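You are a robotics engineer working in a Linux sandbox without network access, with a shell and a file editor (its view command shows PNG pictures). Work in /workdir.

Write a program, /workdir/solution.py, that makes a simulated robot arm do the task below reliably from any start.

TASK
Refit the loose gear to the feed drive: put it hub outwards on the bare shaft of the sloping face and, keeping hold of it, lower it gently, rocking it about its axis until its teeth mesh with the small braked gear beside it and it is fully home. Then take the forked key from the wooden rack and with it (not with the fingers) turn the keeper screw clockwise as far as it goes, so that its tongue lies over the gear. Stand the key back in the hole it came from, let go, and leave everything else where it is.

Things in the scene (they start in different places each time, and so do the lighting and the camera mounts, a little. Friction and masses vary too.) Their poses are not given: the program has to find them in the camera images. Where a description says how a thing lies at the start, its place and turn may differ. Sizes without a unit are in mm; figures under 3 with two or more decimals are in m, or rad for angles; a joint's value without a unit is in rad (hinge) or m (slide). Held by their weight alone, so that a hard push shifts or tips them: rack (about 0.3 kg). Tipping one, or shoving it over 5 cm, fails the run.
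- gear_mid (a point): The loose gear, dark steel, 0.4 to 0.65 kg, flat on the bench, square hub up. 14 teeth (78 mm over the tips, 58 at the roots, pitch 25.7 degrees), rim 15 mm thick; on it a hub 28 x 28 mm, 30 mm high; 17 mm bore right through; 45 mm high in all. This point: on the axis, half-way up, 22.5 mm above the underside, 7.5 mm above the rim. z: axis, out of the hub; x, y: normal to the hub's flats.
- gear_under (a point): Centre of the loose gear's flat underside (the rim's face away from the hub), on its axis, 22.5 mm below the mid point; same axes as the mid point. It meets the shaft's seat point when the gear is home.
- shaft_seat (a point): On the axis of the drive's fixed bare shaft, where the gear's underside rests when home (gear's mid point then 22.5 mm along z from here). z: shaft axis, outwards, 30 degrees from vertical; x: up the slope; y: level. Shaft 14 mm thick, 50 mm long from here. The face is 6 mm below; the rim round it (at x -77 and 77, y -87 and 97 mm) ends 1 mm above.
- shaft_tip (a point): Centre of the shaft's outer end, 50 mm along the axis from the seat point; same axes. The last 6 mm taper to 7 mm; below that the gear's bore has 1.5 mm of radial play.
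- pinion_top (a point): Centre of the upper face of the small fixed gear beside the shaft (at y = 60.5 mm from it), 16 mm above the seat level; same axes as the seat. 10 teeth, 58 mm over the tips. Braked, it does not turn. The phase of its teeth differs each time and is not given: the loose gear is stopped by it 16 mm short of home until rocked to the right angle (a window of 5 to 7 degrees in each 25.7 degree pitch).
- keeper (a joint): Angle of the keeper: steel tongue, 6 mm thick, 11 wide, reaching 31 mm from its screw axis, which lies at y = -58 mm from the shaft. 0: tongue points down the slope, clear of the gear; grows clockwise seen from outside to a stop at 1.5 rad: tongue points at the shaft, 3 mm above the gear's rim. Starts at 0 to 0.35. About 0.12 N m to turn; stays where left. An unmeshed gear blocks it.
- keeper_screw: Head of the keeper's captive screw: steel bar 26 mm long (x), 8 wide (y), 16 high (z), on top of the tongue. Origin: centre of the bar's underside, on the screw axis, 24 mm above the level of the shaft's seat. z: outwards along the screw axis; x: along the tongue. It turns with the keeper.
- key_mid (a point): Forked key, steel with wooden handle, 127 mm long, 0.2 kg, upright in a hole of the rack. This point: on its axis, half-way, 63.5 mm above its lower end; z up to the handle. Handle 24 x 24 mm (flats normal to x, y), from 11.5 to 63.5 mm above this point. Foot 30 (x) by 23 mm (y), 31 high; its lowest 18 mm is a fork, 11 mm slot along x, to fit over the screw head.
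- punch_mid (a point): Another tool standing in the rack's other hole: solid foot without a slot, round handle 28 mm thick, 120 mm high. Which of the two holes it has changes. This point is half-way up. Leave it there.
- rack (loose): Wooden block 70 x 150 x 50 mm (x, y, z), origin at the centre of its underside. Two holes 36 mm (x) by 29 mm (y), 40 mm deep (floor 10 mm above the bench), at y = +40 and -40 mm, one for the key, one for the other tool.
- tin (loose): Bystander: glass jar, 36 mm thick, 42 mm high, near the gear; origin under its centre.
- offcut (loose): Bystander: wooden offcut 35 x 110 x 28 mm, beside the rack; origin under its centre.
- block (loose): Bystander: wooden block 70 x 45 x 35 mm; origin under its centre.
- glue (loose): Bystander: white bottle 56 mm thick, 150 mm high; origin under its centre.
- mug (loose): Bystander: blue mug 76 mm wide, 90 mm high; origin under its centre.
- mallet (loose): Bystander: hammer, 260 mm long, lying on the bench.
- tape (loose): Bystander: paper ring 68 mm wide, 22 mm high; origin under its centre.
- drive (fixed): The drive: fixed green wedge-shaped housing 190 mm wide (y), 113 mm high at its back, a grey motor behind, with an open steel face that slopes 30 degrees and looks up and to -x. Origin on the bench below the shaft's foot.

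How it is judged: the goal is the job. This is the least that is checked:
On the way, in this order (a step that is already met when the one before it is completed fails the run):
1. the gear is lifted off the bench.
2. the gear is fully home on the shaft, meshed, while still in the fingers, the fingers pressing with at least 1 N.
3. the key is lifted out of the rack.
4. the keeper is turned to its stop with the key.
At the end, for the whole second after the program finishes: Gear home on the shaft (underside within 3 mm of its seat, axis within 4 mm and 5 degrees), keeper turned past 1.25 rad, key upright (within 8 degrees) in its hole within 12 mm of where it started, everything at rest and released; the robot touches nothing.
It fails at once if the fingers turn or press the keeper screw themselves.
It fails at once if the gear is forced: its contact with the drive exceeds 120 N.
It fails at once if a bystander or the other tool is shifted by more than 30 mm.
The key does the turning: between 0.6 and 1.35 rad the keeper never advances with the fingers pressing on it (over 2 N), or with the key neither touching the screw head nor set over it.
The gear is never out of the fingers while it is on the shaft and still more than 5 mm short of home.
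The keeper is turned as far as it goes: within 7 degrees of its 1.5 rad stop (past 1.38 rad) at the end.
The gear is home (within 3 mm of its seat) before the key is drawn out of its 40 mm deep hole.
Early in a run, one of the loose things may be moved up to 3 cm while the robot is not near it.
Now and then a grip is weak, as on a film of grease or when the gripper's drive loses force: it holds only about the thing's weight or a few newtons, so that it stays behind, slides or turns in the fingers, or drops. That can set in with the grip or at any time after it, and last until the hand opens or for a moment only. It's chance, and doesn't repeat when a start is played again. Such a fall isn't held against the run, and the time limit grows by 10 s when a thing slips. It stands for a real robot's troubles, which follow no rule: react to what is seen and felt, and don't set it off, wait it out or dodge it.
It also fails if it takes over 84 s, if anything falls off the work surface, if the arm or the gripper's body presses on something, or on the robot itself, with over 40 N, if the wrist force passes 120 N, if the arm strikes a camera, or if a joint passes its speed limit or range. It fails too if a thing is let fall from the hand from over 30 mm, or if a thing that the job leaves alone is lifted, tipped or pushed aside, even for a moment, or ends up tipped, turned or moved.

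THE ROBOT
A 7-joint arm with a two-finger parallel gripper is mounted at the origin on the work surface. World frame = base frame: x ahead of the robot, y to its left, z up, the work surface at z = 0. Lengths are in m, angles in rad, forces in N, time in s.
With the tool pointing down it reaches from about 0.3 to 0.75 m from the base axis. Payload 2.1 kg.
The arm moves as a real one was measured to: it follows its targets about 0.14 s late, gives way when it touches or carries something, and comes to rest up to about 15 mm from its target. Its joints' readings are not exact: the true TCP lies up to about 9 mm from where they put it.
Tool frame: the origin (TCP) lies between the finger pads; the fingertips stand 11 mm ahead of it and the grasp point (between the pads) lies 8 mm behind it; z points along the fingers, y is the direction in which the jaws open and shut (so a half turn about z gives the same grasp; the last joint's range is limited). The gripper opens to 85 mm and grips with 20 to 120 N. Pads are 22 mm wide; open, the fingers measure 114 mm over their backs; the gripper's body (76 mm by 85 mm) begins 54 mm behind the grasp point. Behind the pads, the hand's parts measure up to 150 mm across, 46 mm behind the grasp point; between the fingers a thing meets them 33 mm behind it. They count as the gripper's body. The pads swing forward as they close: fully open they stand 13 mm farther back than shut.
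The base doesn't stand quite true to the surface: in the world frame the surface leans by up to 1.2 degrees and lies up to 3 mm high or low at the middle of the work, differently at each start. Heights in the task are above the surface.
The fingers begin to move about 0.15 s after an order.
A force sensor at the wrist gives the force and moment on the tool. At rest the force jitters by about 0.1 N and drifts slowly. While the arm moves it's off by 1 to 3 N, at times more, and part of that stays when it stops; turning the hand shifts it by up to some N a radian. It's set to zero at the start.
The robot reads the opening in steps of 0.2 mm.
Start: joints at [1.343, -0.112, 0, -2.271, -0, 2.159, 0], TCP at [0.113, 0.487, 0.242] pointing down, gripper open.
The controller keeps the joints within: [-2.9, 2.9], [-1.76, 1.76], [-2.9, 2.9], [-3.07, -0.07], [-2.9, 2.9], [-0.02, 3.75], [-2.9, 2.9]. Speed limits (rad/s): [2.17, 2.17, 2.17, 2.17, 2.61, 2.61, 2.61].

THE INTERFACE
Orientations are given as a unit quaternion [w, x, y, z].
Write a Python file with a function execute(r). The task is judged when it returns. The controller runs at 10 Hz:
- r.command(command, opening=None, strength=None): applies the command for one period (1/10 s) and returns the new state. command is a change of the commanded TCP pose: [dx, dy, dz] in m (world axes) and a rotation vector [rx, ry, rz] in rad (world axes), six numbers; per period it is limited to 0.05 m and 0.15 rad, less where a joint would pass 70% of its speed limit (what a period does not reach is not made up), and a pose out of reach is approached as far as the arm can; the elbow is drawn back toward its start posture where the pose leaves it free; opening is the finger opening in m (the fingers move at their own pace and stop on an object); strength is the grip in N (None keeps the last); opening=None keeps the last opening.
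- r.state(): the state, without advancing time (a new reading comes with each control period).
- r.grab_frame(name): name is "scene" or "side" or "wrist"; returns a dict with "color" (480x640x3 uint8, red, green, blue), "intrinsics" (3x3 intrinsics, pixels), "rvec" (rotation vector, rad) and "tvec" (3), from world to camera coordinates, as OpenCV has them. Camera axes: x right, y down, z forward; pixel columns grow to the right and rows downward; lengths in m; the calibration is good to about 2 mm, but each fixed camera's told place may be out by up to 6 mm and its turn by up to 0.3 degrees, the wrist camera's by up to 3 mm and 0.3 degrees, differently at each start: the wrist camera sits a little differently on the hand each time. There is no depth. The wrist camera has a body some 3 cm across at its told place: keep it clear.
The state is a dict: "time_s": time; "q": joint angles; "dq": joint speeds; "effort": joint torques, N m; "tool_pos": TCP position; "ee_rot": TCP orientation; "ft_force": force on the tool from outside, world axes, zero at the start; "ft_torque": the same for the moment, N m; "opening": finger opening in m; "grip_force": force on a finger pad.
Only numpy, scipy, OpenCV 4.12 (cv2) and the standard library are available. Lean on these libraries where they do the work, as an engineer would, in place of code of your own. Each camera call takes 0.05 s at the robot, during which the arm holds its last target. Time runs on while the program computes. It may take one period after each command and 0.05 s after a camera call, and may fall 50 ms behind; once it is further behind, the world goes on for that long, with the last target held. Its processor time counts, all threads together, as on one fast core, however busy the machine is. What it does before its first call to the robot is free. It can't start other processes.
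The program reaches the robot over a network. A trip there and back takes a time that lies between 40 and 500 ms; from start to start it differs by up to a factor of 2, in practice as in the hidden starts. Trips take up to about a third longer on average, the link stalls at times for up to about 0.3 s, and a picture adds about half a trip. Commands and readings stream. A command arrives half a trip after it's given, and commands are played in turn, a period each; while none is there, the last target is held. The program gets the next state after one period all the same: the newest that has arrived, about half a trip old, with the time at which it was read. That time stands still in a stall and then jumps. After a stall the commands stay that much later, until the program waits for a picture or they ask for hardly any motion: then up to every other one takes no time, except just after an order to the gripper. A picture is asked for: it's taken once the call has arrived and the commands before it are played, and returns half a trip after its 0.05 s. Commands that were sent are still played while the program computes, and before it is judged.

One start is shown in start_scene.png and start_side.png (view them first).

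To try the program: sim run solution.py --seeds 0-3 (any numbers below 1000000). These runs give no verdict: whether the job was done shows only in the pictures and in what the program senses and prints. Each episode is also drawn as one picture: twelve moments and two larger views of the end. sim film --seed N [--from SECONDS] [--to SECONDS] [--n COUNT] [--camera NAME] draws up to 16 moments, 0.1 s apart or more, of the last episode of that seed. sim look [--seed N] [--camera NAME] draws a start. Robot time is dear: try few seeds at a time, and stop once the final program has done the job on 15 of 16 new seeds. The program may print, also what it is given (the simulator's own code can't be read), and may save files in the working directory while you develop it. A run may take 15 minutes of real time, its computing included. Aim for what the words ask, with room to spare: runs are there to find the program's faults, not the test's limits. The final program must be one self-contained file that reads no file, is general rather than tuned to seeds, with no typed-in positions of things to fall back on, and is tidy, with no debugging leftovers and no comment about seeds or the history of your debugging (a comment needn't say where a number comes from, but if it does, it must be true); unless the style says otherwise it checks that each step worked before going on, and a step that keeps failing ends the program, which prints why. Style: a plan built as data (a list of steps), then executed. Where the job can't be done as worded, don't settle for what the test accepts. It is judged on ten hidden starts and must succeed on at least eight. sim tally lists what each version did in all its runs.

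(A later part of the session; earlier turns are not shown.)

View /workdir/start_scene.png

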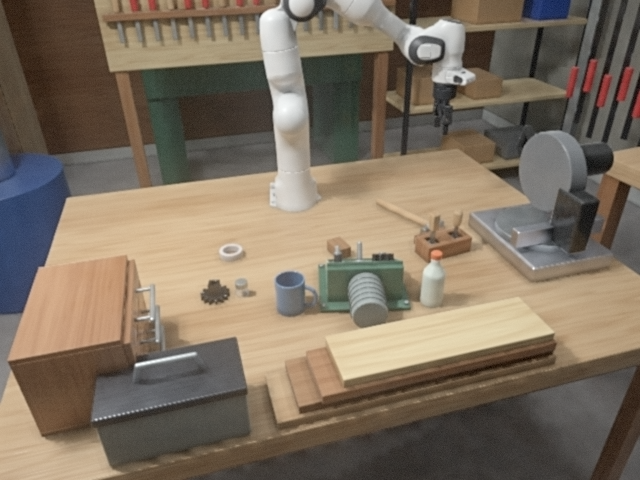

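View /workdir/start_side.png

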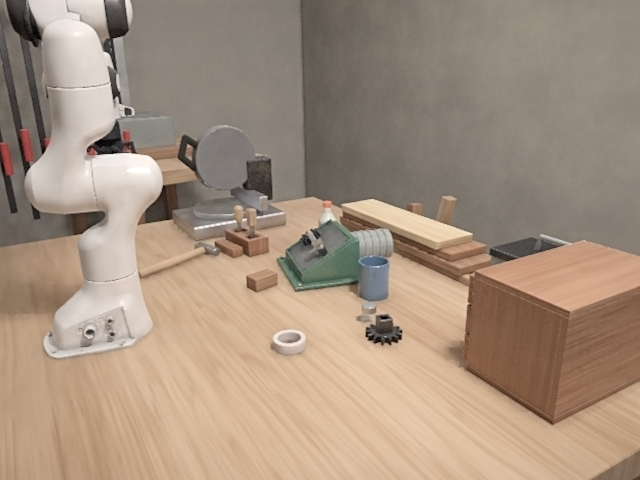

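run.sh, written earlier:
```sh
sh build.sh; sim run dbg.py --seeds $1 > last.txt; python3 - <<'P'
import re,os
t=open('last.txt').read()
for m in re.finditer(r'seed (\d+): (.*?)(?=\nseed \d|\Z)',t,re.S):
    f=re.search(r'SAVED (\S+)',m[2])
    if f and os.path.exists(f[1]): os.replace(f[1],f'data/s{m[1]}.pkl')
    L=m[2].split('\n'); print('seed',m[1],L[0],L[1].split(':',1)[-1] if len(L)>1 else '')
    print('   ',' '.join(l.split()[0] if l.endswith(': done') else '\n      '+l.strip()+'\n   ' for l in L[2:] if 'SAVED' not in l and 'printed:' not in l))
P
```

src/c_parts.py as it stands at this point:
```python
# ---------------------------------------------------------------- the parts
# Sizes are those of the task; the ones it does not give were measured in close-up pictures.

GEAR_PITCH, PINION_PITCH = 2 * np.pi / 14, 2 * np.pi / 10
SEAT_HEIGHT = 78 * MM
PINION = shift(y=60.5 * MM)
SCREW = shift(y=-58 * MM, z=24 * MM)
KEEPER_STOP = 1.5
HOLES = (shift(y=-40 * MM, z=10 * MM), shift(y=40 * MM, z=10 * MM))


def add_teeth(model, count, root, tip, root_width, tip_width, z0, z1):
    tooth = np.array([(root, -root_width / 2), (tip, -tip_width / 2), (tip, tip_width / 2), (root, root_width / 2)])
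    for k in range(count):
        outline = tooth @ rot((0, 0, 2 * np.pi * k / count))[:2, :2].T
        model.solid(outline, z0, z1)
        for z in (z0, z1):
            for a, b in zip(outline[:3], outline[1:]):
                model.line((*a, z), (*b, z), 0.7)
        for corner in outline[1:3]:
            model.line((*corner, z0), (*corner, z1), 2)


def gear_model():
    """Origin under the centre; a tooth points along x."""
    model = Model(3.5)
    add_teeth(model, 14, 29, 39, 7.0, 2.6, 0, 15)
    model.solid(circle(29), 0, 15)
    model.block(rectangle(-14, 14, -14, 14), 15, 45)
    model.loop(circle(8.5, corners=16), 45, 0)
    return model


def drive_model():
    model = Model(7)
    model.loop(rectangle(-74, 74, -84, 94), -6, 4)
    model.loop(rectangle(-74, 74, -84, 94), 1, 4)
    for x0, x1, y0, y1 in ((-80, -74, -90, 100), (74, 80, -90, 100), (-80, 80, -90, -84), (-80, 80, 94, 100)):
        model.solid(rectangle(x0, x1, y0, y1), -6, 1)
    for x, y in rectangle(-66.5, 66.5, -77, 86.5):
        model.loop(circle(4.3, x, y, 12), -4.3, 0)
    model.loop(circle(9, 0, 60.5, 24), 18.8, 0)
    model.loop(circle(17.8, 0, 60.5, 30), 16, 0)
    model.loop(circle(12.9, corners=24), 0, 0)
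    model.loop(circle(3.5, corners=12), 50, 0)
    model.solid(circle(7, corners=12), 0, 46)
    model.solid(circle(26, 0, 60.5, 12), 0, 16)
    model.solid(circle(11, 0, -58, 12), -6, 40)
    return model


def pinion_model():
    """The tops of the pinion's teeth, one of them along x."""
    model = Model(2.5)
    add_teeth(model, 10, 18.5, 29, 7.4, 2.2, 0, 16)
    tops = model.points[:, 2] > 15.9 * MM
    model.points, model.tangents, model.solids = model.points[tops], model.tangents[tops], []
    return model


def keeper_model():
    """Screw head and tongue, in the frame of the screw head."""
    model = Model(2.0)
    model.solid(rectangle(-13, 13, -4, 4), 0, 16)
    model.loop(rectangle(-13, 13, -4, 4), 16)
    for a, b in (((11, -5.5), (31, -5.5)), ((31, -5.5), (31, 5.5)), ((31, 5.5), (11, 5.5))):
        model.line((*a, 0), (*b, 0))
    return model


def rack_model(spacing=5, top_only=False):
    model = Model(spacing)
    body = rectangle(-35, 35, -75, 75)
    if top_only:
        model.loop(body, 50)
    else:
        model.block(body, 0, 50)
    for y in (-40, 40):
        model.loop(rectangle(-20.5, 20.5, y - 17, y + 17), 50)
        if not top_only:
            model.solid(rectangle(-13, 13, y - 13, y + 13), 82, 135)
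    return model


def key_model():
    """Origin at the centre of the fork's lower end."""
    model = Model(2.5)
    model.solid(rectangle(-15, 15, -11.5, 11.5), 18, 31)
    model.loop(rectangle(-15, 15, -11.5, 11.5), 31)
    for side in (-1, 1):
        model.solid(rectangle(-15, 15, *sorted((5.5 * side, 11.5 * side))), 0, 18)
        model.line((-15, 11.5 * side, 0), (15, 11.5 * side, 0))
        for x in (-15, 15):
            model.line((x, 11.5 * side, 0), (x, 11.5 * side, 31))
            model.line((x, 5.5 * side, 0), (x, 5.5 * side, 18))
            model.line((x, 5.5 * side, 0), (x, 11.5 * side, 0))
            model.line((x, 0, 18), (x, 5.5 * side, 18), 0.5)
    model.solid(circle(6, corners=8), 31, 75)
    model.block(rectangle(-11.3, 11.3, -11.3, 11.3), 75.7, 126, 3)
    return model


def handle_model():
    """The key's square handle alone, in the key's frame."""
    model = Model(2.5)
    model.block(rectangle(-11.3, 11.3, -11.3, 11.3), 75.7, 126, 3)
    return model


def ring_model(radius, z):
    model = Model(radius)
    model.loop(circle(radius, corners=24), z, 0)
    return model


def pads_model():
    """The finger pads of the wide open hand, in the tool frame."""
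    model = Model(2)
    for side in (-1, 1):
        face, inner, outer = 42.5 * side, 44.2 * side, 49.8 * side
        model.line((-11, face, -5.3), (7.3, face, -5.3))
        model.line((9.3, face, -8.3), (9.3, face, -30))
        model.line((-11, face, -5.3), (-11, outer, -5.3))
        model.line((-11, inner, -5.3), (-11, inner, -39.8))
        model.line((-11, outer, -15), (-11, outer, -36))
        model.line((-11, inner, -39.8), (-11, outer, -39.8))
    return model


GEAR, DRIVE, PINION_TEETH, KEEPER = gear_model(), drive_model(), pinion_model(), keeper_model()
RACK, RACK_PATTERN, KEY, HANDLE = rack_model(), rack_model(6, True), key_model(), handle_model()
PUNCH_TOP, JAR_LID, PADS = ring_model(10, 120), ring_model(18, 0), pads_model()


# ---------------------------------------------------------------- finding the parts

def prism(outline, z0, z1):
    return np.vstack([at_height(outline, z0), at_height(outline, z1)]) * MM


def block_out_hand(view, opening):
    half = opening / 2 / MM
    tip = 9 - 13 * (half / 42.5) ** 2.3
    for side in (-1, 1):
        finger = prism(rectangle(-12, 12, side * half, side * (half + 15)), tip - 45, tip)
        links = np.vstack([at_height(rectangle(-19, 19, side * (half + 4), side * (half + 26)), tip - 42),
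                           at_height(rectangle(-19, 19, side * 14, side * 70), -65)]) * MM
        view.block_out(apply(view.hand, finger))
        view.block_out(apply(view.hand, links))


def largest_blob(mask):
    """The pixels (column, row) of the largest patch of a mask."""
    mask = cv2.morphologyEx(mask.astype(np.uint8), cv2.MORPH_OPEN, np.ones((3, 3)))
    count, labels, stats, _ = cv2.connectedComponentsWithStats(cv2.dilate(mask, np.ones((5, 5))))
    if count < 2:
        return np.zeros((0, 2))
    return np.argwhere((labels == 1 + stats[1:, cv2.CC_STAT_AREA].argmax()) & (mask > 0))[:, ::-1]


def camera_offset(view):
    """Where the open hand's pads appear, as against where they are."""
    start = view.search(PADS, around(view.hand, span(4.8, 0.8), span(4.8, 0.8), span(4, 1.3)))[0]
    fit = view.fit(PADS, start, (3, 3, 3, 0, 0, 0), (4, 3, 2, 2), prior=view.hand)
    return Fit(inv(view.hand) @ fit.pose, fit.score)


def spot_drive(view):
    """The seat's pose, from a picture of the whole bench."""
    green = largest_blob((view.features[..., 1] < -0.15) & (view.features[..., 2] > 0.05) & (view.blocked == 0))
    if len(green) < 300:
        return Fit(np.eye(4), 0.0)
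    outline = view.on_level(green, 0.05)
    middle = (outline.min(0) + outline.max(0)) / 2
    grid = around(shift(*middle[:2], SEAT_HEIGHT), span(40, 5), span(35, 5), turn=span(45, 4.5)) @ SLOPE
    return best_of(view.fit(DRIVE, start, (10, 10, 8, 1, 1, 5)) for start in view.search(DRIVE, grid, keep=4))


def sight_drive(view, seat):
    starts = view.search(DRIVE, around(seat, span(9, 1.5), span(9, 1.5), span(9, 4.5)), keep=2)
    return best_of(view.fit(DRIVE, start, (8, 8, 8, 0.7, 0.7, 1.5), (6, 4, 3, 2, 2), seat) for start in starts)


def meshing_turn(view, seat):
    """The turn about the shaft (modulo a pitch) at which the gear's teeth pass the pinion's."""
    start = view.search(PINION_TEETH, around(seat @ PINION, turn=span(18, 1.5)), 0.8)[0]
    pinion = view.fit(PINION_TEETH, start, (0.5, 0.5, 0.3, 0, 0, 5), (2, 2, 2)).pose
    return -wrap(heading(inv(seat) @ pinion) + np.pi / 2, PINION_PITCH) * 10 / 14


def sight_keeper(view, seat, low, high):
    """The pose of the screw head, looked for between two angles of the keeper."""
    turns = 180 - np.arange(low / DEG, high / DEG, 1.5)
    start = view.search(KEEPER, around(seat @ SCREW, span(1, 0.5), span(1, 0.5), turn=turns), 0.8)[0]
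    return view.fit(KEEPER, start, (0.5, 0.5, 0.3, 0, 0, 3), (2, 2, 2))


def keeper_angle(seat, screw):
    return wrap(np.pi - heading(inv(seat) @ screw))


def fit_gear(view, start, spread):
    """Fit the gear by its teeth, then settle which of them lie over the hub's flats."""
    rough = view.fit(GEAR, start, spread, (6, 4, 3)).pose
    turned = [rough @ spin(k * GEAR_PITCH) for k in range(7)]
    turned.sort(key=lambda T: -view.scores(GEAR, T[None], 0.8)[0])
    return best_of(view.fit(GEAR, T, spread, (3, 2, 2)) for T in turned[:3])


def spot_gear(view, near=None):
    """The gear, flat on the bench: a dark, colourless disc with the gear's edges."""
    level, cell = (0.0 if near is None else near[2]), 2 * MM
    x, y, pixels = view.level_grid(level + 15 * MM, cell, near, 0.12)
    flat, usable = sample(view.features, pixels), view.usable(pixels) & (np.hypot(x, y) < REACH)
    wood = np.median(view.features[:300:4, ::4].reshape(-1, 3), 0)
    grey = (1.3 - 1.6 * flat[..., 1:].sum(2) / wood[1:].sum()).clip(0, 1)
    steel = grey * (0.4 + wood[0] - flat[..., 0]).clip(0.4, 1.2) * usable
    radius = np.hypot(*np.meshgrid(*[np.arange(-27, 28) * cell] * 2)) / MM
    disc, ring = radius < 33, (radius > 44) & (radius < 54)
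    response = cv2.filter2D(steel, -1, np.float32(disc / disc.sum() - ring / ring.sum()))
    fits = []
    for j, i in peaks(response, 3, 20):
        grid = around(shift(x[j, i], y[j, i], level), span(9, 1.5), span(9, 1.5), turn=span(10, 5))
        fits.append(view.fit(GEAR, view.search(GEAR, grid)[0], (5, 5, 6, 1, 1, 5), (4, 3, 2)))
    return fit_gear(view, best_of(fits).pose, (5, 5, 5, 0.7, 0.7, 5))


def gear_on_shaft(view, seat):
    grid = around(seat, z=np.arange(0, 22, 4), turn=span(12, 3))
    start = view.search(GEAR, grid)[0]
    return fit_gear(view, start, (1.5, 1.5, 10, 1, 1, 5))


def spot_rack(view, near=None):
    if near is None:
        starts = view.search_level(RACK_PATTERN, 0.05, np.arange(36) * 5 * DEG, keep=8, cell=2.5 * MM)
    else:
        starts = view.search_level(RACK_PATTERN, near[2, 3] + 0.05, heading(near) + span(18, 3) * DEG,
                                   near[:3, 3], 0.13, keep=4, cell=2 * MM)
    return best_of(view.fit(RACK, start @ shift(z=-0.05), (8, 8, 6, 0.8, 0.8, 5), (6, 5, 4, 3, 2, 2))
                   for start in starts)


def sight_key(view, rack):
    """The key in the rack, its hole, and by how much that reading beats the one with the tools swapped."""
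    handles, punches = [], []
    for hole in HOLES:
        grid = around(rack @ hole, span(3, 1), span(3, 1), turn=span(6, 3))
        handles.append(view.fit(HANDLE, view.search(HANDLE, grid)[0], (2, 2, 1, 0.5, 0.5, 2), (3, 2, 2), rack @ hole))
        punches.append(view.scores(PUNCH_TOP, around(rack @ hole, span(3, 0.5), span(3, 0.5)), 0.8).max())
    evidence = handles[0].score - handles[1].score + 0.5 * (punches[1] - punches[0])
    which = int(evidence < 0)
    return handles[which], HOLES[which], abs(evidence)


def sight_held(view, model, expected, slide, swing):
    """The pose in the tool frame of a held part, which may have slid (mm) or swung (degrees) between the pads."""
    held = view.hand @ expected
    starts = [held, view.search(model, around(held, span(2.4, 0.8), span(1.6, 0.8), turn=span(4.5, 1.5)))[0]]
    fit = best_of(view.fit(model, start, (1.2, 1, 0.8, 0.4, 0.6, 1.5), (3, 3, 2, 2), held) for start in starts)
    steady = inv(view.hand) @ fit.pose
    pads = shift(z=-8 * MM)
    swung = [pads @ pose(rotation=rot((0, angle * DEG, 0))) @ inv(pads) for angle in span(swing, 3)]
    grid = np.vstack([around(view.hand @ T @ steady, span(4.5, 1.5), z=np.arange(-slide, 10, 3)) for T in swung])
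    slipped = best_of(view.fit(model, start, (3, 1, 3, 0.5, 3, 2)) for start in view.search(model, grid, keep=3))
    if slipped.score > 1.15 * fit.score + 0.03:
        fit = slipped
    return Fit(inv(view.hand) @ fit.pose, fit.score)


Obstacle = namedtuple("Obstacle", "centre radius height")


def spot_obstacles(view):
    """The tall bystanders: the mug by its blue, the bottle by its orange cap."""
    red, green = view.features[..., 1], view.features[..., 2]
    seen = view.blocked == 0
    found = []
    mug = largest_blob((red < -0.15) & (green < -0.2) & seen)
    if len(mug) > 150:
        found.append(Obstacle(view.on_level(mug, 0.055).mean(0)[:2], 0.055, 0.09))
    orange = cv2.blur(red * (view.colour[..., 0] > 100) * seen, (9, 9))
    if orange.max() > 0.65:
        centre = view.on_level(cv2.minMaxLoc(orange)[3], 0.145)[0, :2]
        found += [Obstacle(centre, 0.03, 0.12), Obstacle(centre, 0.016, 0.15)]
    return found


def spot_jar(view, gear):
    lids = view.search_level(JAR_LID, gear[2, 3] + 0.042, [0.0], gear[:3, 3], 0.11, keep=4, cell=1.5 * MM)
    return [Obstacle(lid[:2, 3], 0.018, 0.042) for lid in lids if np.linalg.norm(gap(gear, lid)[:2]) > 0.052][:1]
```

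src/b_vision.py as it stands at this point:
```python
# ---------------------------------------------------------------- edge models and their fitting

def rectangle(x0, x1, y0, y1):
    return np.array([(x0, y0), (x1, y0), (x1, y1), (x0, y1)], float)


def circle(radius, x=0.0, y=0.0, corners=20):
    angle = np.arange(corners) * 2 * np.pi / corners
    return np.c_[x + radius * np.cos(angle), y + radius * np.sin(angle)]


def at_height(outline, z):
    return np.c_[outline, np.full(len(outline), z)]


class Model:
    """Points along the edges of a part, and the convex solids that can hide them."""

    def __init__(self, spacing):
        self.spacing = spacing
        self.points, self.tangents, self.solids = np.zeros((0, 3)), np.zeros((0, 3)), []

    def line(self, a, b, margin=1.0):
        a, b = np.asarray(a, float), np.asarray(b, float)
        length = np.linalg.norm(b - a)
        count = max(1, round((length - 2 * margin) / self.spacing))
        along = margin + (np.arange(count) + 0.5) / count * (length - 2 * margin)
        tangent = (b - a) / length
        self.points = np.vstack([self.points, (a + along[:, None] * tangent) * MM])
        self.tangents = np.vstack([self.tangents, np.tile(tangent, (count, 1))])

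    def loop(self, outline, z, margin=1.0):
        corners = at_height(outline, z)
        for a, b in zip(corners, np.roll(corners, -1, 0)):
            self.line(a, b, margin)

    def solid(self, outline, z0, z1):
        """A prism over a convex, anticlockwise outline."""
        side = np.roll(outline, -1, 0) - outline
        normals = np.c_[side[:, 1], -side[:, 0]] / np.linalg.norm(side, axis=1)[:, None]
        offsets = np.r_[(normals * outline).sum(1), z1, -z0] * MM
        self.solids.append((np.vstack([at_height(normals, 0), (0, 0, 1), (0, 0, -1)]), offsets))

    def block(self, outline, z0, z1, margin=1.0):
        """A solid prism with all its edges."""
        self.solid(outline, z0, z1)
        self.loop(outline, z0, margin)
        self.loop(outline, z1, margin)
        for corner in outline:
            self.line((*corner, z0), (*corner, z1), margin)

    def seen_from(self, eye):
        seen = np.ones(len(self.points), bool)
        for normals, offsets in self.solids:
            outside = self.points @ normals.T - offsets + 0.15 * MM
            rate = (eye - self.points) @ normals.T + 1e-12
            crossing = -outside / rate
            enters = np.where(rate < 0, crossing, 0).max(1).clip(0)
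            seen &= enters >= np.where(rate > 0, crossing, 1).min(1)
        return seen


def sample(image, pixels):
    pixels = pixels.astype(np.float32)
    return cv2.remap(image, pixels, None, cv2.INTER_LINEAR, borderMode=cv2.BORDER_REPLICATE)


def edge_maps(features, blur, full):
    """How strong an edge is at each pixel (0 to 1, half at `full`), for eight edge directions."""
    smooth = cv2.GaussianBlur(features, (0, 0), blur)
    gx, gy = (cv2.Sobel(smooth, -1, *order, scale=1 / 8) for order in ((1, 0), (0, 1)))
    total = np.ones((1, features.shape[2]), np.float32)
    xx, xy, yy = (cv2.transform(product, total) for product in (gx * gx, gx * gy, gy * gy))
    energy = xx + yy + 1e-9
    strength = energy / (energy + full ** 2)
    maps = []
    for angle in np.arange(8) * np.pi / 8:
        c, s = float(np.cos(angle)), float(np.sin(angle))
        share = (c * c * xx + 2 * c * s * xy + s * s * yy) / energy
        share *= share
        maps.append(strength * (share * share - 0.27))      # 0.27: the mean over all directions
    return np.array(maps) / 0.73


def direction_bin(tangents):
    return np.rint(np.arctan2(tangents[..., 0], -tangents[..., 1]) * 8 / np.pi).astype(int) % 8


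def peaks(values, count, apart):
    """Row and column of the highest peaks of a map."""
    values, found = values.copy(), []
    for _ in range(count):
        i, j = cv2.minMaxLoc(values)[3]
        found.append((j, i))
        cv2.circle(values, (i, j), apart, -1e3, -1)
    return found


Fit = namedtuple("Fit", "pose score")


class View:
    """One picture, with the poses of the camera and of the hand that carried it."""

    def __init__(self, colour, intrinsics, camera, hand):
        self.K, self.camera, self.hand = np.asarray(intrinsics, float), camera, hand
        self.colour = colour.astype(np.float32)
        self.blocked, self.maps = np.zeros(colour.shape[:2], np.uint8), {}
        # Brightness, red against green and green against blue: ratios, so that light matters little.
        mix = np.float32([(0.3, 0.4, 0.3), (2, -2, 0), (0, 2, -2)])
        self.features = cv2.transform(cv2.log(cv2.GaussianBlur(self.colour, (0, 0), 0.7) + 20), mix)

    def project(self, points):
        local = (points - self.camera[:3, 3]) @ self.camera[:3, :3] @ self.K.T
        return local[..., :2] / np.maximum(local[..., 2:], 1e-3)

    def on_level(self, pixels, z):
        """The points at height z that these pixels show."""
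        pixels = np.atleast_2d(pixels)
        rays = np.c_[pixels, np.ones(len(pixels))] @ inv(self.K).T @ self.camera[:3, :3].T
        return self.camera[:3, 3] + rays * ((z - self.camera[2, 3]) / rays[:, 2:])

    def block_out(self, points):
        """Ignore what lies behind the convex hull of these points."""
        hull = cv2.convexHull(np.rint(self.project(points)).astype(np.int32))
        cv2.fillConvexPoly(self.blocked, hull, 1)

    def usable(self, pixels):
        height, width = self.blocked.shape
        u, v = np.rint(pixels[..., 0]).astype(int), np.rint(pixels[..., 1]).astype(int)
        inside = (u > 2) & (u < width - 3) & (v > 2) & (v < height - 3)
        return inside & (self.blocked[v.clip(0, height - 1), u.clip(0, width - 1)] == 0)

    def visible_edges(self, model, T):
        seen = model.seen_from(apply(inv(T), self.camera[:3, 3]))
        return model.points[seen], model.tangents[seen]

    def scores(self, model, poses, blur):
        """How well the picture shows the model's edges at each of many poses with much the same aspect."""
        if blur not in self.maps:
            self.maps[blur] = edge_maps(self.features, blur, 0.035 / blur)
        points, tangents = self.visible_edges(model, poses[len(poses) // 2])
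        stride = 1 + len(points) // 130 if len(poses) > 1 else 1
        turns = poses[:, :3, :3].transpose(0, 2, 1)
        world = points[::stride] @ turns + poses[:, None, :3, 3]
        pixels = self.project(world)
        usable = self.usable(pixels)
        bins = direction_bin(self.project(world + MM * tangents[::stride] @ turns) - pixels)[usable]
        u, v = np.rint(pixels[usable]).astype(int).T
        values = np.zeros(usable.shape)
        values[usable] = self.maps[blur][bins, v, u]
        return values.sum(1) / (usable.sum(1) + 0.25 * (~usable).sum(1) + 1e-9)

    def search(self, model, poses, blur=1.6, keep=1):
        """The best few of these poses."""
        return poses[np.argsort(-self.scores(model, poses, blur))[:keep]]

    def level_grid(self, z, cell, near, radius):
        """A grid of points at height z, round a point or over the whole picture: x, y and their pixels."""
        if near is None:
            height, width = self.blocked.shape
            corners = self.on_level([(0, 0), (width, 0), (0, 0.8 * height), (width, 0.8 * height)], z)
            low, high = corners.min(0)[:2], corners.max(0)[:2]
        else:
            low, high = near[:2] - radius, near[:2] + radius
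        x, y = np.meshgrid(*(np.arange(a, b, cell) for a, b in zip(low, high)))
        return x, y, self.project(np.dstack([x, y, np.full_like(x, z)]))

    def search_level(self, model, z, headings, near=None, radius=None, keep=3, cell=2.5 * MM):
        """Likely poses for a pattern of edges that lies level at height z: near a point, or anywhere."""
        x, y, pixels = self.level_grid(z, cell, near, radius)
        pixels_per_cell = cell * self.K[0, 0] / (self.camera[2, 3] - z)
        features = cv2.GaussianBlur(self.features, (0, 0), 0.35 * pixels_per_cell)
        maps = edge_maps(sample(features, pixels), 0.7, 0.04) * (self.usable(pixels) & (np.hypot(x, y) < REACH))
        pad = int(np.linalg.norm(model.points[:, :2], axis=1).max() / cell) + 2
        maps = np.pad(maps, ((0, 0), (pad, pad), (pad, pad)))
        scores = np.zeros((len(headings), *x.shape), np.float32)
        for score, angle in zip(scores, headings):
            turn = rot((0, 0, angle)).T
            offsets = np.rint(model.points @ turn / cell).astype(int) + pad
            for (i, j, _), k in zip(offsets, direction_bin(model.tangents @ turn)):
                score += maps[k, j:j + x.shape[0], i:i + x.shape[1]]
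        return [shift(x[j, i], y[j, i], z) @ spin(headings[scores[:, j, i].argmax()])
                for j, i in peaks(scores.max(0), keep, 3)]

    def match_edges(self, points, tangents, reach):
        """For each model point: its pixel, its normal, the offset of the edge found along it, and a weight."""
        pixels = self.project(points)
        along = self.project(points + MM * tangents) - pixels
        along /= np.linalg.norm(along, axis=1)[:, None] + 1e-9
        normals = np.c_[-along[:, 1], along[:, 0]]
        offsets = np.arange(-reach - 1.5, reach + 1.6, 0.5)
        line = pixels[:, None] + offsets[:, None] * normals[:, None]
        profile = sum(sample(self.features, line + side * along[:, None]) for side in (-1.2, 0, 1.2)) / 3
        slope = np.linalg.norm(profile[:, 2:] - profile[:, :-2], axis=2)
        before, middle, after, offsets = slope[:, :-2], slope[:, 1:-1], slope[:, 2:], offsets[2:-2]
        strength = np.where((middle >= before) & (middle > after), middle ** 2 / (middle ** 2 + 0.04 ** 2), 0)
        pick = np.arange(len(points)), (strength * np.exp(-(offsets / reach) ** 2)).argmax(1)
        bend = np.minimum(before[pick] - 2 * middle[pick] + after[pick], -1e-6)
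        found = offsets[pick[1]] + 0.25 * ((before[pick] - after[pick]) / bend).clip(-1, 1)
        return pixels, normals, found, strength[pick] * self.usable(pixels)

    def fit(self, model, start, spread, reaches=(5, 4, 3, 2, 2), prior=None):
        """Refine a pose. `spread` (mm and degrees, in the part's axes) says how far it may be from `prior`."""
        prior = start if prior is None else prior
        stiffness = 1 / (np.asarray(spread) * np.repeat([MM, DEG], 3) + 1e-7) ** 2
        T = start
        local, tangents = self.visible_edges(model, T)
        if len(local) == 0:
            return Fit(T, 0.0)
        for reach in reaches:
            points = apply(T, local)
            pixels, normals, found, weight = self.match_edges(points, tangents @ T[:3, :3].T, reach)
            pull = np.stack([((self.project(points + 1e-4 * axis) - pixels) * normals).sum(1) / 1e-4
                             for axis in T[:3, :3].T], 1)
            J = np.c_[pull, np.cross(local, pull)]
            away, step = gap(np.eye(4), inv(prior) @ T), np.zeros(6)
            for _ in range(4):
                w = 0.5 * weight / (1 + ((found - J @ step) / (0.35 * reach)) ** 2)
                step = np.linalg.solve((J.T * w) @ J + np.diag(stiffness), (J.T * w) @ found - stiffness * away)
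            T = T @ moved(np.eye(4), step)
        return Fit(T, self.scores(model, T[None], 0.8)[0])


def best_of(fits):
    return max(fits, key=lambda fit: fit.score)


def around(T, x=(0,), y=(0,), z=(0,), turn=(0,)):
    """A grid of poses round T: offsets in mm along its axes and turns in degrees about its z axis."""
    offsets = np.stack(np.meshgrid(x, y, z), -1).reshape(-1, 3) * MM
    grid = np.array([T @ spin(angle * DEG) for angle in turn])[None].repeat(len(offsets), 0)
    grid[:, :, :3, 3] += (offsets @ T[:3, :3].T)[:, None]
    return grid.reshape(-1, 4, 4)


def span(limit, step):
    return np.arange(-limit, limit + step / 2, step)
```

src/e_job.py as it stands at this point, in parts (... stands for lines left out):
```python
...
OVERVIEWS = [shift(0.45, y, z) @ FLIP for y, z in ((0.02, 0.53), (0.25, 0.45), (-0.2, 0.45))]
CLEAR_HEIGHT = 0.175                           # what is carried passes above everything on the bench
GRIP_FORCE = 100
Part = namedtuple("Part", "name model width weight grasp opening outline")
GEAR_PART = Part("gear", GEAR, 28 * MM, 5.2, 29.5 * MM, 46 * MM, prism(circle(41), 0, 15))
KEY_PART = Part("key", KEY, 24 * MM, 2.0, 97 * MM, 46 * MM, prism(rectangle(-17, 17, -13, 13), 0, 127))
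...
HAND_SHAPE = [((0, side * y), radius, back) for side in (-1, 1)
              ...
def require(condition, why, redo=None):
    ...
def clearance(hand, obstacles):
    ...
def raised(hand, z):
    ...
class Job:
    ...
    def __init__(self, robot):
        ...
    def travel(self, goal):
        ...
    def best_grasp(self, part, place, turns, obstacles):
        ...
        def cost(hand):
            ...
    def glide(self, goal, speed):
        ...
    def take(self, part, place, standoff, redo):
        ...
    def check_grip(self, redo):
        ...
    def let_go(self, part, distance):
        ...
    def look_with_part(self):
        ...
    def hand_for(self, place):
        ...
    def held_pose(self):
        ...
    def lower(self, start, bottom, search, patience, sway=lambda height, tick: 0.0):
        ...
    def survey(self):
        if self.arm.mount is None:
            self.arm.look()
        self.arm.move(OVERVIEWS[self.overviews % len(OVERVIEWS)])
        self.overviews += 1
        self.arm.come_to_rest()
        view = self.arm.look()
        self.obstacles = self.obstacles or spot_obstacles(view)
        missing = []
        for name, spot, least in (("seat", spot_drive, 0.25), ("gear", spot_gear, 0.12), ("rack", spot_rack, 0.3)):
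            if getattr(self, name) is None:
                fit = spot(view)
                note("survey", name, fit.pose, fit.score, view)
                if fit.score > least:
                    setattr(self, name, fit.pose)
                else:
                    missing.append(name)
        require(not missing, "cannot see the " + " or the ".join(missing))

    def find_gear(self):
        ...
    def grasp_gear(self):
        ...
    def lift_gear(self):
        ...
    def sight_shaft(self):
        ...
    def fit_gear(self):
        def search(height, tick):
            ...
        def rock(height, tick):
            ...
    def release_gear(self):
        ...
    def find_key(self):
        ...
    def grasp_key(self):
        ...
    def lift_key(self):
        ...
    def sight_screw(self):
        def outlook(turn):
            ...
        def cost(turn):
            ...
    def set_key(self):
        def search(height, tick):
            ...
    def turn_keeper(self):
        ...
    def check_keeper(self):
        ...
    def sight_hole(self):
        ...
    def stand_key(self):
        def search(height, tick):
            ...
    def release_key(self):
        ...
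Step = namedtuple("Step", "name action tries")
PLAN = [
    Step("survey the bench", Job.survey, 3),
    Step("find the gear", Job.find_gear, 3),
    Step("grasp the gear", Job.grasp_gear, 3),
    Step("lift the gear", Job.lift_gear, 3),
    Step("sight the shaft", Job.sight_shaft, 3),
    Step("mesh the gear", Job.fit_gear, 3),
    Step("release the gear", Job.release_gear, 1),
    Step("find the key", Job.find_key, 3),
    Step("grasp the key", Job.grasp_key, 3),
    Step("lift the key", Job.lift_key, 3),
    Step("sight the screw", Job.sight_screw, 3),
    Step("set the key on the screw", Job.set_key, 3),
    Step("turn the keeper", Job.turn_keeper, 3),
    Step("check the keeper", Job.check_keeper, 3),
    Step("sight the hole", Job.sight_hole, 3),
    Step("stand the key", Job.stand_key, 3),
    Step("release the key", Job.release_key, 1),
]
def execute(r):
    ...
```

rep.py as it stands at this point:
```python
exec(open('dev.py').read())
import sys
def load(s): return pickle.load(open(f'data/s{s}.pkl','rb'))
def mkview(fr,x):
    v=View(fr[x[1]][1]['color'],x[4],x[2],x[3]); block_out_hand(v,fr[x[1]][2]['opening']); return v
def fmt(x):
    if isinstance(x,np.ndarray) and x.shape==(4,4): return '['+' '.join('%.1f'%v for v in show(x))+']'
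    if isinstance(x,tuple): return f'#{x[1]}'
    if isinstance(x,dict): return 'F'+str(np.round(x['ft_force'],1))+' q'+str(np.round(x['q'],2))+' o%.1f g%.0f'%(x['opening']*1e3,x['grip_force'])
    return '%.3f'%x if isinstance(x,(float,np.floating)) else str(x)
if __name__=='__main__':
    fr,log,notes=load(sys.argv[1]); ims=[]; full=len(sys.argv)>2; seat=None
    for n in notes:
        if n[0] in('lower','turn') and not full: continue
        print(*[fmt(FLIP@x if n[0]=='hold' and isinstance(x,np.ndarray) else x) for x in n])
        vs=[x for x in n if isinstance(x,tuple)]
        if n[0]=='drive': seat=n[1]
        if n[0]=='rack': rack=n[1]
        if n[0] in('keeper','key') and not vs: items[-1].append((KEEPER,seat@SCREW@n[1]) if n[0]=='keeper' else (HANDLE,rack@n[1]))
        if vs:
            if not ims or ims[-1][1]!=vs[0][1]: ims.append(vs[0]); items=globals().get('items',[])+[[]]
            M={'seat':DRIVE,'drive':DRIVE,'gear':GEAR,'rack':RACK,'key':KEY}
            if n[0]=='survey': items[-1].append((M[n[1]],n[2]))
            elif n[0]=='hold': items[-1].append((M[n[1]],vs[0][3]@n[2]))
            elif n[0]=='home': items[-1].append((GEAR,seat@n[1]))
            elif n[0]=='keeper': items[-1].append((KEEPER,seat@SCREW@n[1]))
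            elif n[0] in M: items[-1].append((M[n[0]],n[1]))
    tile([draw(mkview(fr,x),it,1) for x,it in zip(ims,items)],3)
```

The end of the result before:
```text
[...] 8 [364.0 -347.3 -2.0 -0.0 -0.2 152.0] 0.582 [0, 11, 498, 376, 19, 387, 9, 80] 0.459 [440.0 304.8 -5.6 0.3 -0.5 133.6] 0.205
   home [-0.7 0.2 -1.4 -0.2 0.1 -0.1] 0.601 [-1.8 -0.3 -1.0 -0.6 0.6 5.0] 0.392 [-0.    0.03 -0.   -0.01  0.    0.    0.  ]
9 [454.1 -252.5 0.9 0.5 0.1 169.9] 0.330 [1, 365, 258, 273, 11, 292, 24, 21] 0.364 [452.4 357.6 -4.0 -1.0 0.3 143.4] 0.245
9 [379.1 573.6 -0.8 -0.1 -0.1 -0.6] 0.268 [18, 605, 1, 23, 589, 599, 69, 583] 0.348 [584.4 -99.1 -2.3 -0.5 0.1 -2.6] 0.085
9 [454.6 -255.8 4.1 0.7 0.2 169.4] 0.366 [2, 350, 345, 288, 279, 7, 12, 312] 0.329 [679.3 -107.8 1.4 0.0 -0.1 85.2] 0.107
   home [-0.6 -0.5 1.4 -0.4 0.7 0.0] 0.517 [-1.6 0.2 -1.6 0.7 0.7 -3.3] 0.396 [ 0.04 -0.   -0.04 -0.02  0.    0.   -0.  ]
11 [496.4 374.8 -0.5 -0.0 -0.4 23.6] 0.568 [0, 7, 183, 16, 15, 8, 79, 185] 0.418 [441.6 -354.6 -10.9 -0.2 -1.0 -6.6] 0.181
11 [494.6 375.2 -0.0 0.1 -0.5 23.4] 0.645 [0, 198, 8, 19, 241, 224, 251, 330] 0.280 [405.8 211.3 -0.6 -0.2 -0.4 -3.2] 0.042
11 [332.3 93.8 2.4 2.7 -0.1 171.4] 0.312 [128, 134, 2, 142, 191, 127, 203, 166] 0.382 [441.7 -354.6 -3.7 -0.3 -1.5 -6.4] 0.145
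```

```bash
cd /workdir; python3 - <<'E'
s=open('src/c_parts.py').read()
s=s.replace('''    return best_of(view.fit(RACK, start @ shift(z=-0.05), (8, 8, 6, 0.8, 0.8, 5), (6, 5, 4, 3, 2, 2))
                   for start in starts)
''','''    fits = []
    for start in starts:
        top = view.project(apply(start, at_height(rectangle(-25, 25, -65, 65), 0) * MM))
        if np.median(sample(view.features, top[None])[0, :, 1]) > 0.15:       # wood is reddish
            fits.append(view.fit(RACK, start @ shift(z=-0.05), (8, 8, 6, 0.8, 0.8, 5), (6, 5, 4, 3, 2, 2)))
    return best_of(fits)
''')
s=s.replace("grid = around(seat, z=np.arange(0, 22, 4), turn=span(12, 3))","grid = around(seat, span(2, 1), span(2, 1), np.arange(0, 22, 4), span(12, 3))")
s=s.replace("z=np.arange(-slide, 10, 3)","z=np.arange(-slide, 14, 3)")
open('src/c_parts.py','w').write(s)
s=open('src/b_vision.py').read()
s=s.replace("key=lambda fit: fit.score)","key=lambda fit: fit.score, default=Fit(np.eye(4), 0.0))")
open('src/b_vision.py','w').write(s)
s=open('src/e_job.py').read()
s=s.replace('("gear", spot_gear, 0.12)','("gear", spot_gear, 0.125)').replace('spot_rack, 0.3)','spot_rack, 0.26)')
open('src/e_job.py','w').write(s)
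E
cat > scan.py <<'E'
exec(open('rep.py').read().split("if __name__")[0])
for s in sys.argv[1:]:
    fr,log,notes=load(s); out=[]
    closed=False;k0=0;ev=[]
    for i,(c,k,st) in enumerate(log):
        if k.get('opening') is not None: closed=k['opening']==0; k0=i
        if closed and i>k0+9 and st['grip_force']<85: ev.append((round(st['time_s'],1),round(st['grip_force']),round(st['opening']*1e3,1)))
    for n in notes:
        if n[0]=='hold':
            d=show(inv(n[3])@n[2]); out.append('h%.2f'%n[4]+(str(d.round(0)) if np.abs(d).max()>2.5 else ''))
        if n[0]=='survey': out.append('%s%.2f'%(n[1][0].upper(),n[3]))
        if n[0] in('gear','drive','rack'): out.append('%s%.2f'%(n[0][0],n[2]))
        if n[0]=='home': out.append('HOME%.1f/%.2f'%(n[1][2,3]*1e3,n[2]))
        if n[0]=='keeper': out.append('K%.2f/%.2f'%(n[3],n[2]))
        if n[0]=='key': out.append('key%.2f/%.2f'%(n[2],n[3]))
        if n[0]=='end': out.append('END%s%.2f/%.2f'%(show(n[1]).round(0)[:3],n[2],n[3]))
    q=np.array([l[2]['q'] for l in log]); srch=[n[4] for n in notes if n[0]=='lower']
    print(s,' '.join(out)); print('    searched',sum(x>0 for x in srch),'q4min %.3f q7 %.2f %.2f'%(q[:,3].min(),q[:,6].min(),q[:,6].max()),'maxF %.0f'%max(np.linalg.norm(l[2]['ft_force']) for l in log),'weak',ev[:6],len(ev))
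E
sh run.sh 8; sh run.sh 11; sh run.sh 20-25; python3 scan.py 8 11 20 21 22 23 24 25
```

```text
seed 8 ran (53.38 s, 3.02 s of it while the program computed)  {'wrist_N': 18.88, 'joint_speed': 0.59}
    3.3 6.4 10.5 11.9 14.9 19.8 22.2 24.7 28.1 30.1 33.2 36.5 40.5 41.6 44.8 49.4 51.8
seed 11 ran (56.38 s, 3.15 s of it while the program computed)  {'wrist_N': 65.86, 'joint_speed': 0.65}
    3.0 6.5 9.4 10.5 13.6 18.4 20.9 23.6 26.8 28.6 31.7 37.5 41.7 43.1 48.2 52.7 54.9
seed 20 ran (51.89 s, 2.46 s of it while the program computed)  {'wrist_N': 35.55, 'joint_speed': 0.71}
    3.0 6.1 9.5 10.9 13.9 18.8 21.3 23.5 27.4 29.6 32.3 35.5 39.5 40.8 44.6 48.7 50.4
seed 21 ran (53.83 s, 2.39 s of it while the program computed)  {'wrist_N': 11.96, 'joint_speed': 0.54}
    3.0 6.3 10.3 11.7 14.8 19.7 21.7 24.9 28.0 29.9 32.8 36.3 40.2 41.2 45.5 50.0 52.3
seed 22 ran (53.73 s, 2.33 s of it while the program computed)  {'wrist_N': 43.5, 'joint_speed': 0.71}
    2.9 6.3 10.9 12.3 16.2 21.1 23.6 
      25.6 s  find the key: cannot tell the key from the other tool
    26.6 30.2 32.3 34.7 37.7 41.5 42.6 45.8 50.0 52.1
seed 23 ran (54.15 s, 2.49 s of it while the program computed)  {'wrist_N': 13.33, 'joint_speed': 0.56}
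    2.8 5.8 10.7 12.1 16.6 21.4 23.5 25.6 28.8 30.6 33.3 36.6 40.5 41.8 46.2 50.6 52.7
seed 24 ran (52.8 s, 2.47 s of it while the program computed)  {'wrist_N': 19.48, 'joint_speed': 0.72}
    3.0 6.1 9.6 11.2 14.3 19.0 21.1 23.9 27.7 29.7 32.5 35.7 39.6 40.6 44.7 49.0 51.3
seed 25 ran (56.45 s, 2.81 s of it while the program computed)  {'wrist_N': 25.83, 'joint_speed': 0.55}
    2.8 5.9 10.5 12.1 15.6 20.5 22.3 25.5 28.7 30.5 33.6 38.4 42.4 43.5 48.2 52.6 54.9
8 S0.51 G0.19 R0.59 g0.46 h0.52 h0.43 d0.60 d0.00 HOME-0.8/0.39 r0.56 key0.31/0.21 h0.44 h0.34 d0.62 K0.22/0.61 h0.51 K1.59/0.62 h0.39 r0.58 END[ 1. -0. -0.]0.49/0.49
    searched 0 q4min -2.971 q7 -0.67 1.38 maxF 24 weak [] 0
11 S0.47 G0.18 R0.58 g0.42 h0.52 h0.50 d0.59 d0.00 HOME0.5/0.47 r0.58 key0.48/0.34 h0.43 h0.40 d0.63 K0.38/0.62 h0.50 K1.54/0.34 h0.36 r0.63 END[ 0. -1. -0.]0.40/0.30
    searched 32 q4min -3.058 q7 -0.65 2.82 maxF 65 weak [] 0
20 S0.56 G0.24 R0.49 g0.38 h0.51 h0.44 d0.59 d0.00 HOME1.0/0.44 r0.60 key0.40/0.42 h0.42[ 0. -1. -0.  0. -0.  3.] h0.36 d0.62 K0.23/0.63 h0.46 K1.57/0.45 h0.35 r0.58 END[2. 0. 0.]0.46/0.51
    searched 0 q4min -2.849 q7 -0.82 0.82 maxF 36 weak [] 0
21 S0.50 G0.23 R0.54 g0.40 h0.48[-3.  0.  4.  0.  1.  0.] h0.51 d0.57 d0.00 HOME-1.7/0.47 r0.53 key0.27/0.19 h0.51[-4. -0. -1. -0.  3. -1.] h0.49 d0.59 K0.29/0.58 h0.36 K1.59/0.59 h0.46 r0.54 END[ 2.  0. -0.]0.43/0.41
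    searched 0 q4min -2.677 q7 -0.54 2.64 maxF 17 weak [] 0
22 S0.45 G0.30 R0.56 g0.46 h0.53 h0.53 d0.56 d0.00 HOME-1.9/0.45 r0.67 key0.19/0.03 r0.61 key0.18/0.15 h0.44 h0.42 d0.61 K0.30/0.51 h0.30 K1.55/0.55 h0.43 r0.67 END[ 2.  1. -0.]0.37/0.35
    searched 0 q4min -2.798 q7 -1.00 1.49 maxF 47 weak [] 0
23 S0.50 G0.20 R0.53 g0.50 h0.54 h0.53 d0.55 d0.00 HOME-0.3/0.49 r0.52 key0.33/0.17 h0.53 h0.47 d0.60 K0.15/0.57 h0.40 K1.57/0.77 h0.48 r0.53 END[ 1.  1. -1.]0.49/0.42
    searched 0 q4min -2.738 q7 -1.82 2.55 maxF 29 weak [(11.1, 30, 27.5)] 1
24 S0.50 G0.23 R0.60 g0.44 h0.57 h0.51 d0.55 d0.00 HOME-1.1/0.49 r0.68 key0.50/0.36 h0.46[ 3. -0. -0. -1. -0.  0.] h0.51 d0.57 K0.14/0.65 h0.47 K1.58/0.68 h0.47 r0.66 END[ 0. -1.  0.]0.49/0.49
    searched 0 q4min -2.902 q7 -0.90 1.48 maxF 18 weak [] 0
25 S0.46 G0.23 R0.57 g0.44 h0.51 h0.52 d0.54 d0.00 HOME-2.1/0.46 r0.57 key0.30/0.22 h0.52 h0.49 d0.59 K0.07/0.54 h0.42 K1.57/0.80 h0.48 r0.67 END[ 1. -1.  0.]0.61/0.62
    searched 19 q4min -3.057 q7 -0.52 1.61 maxF 29 weak [] 0
```

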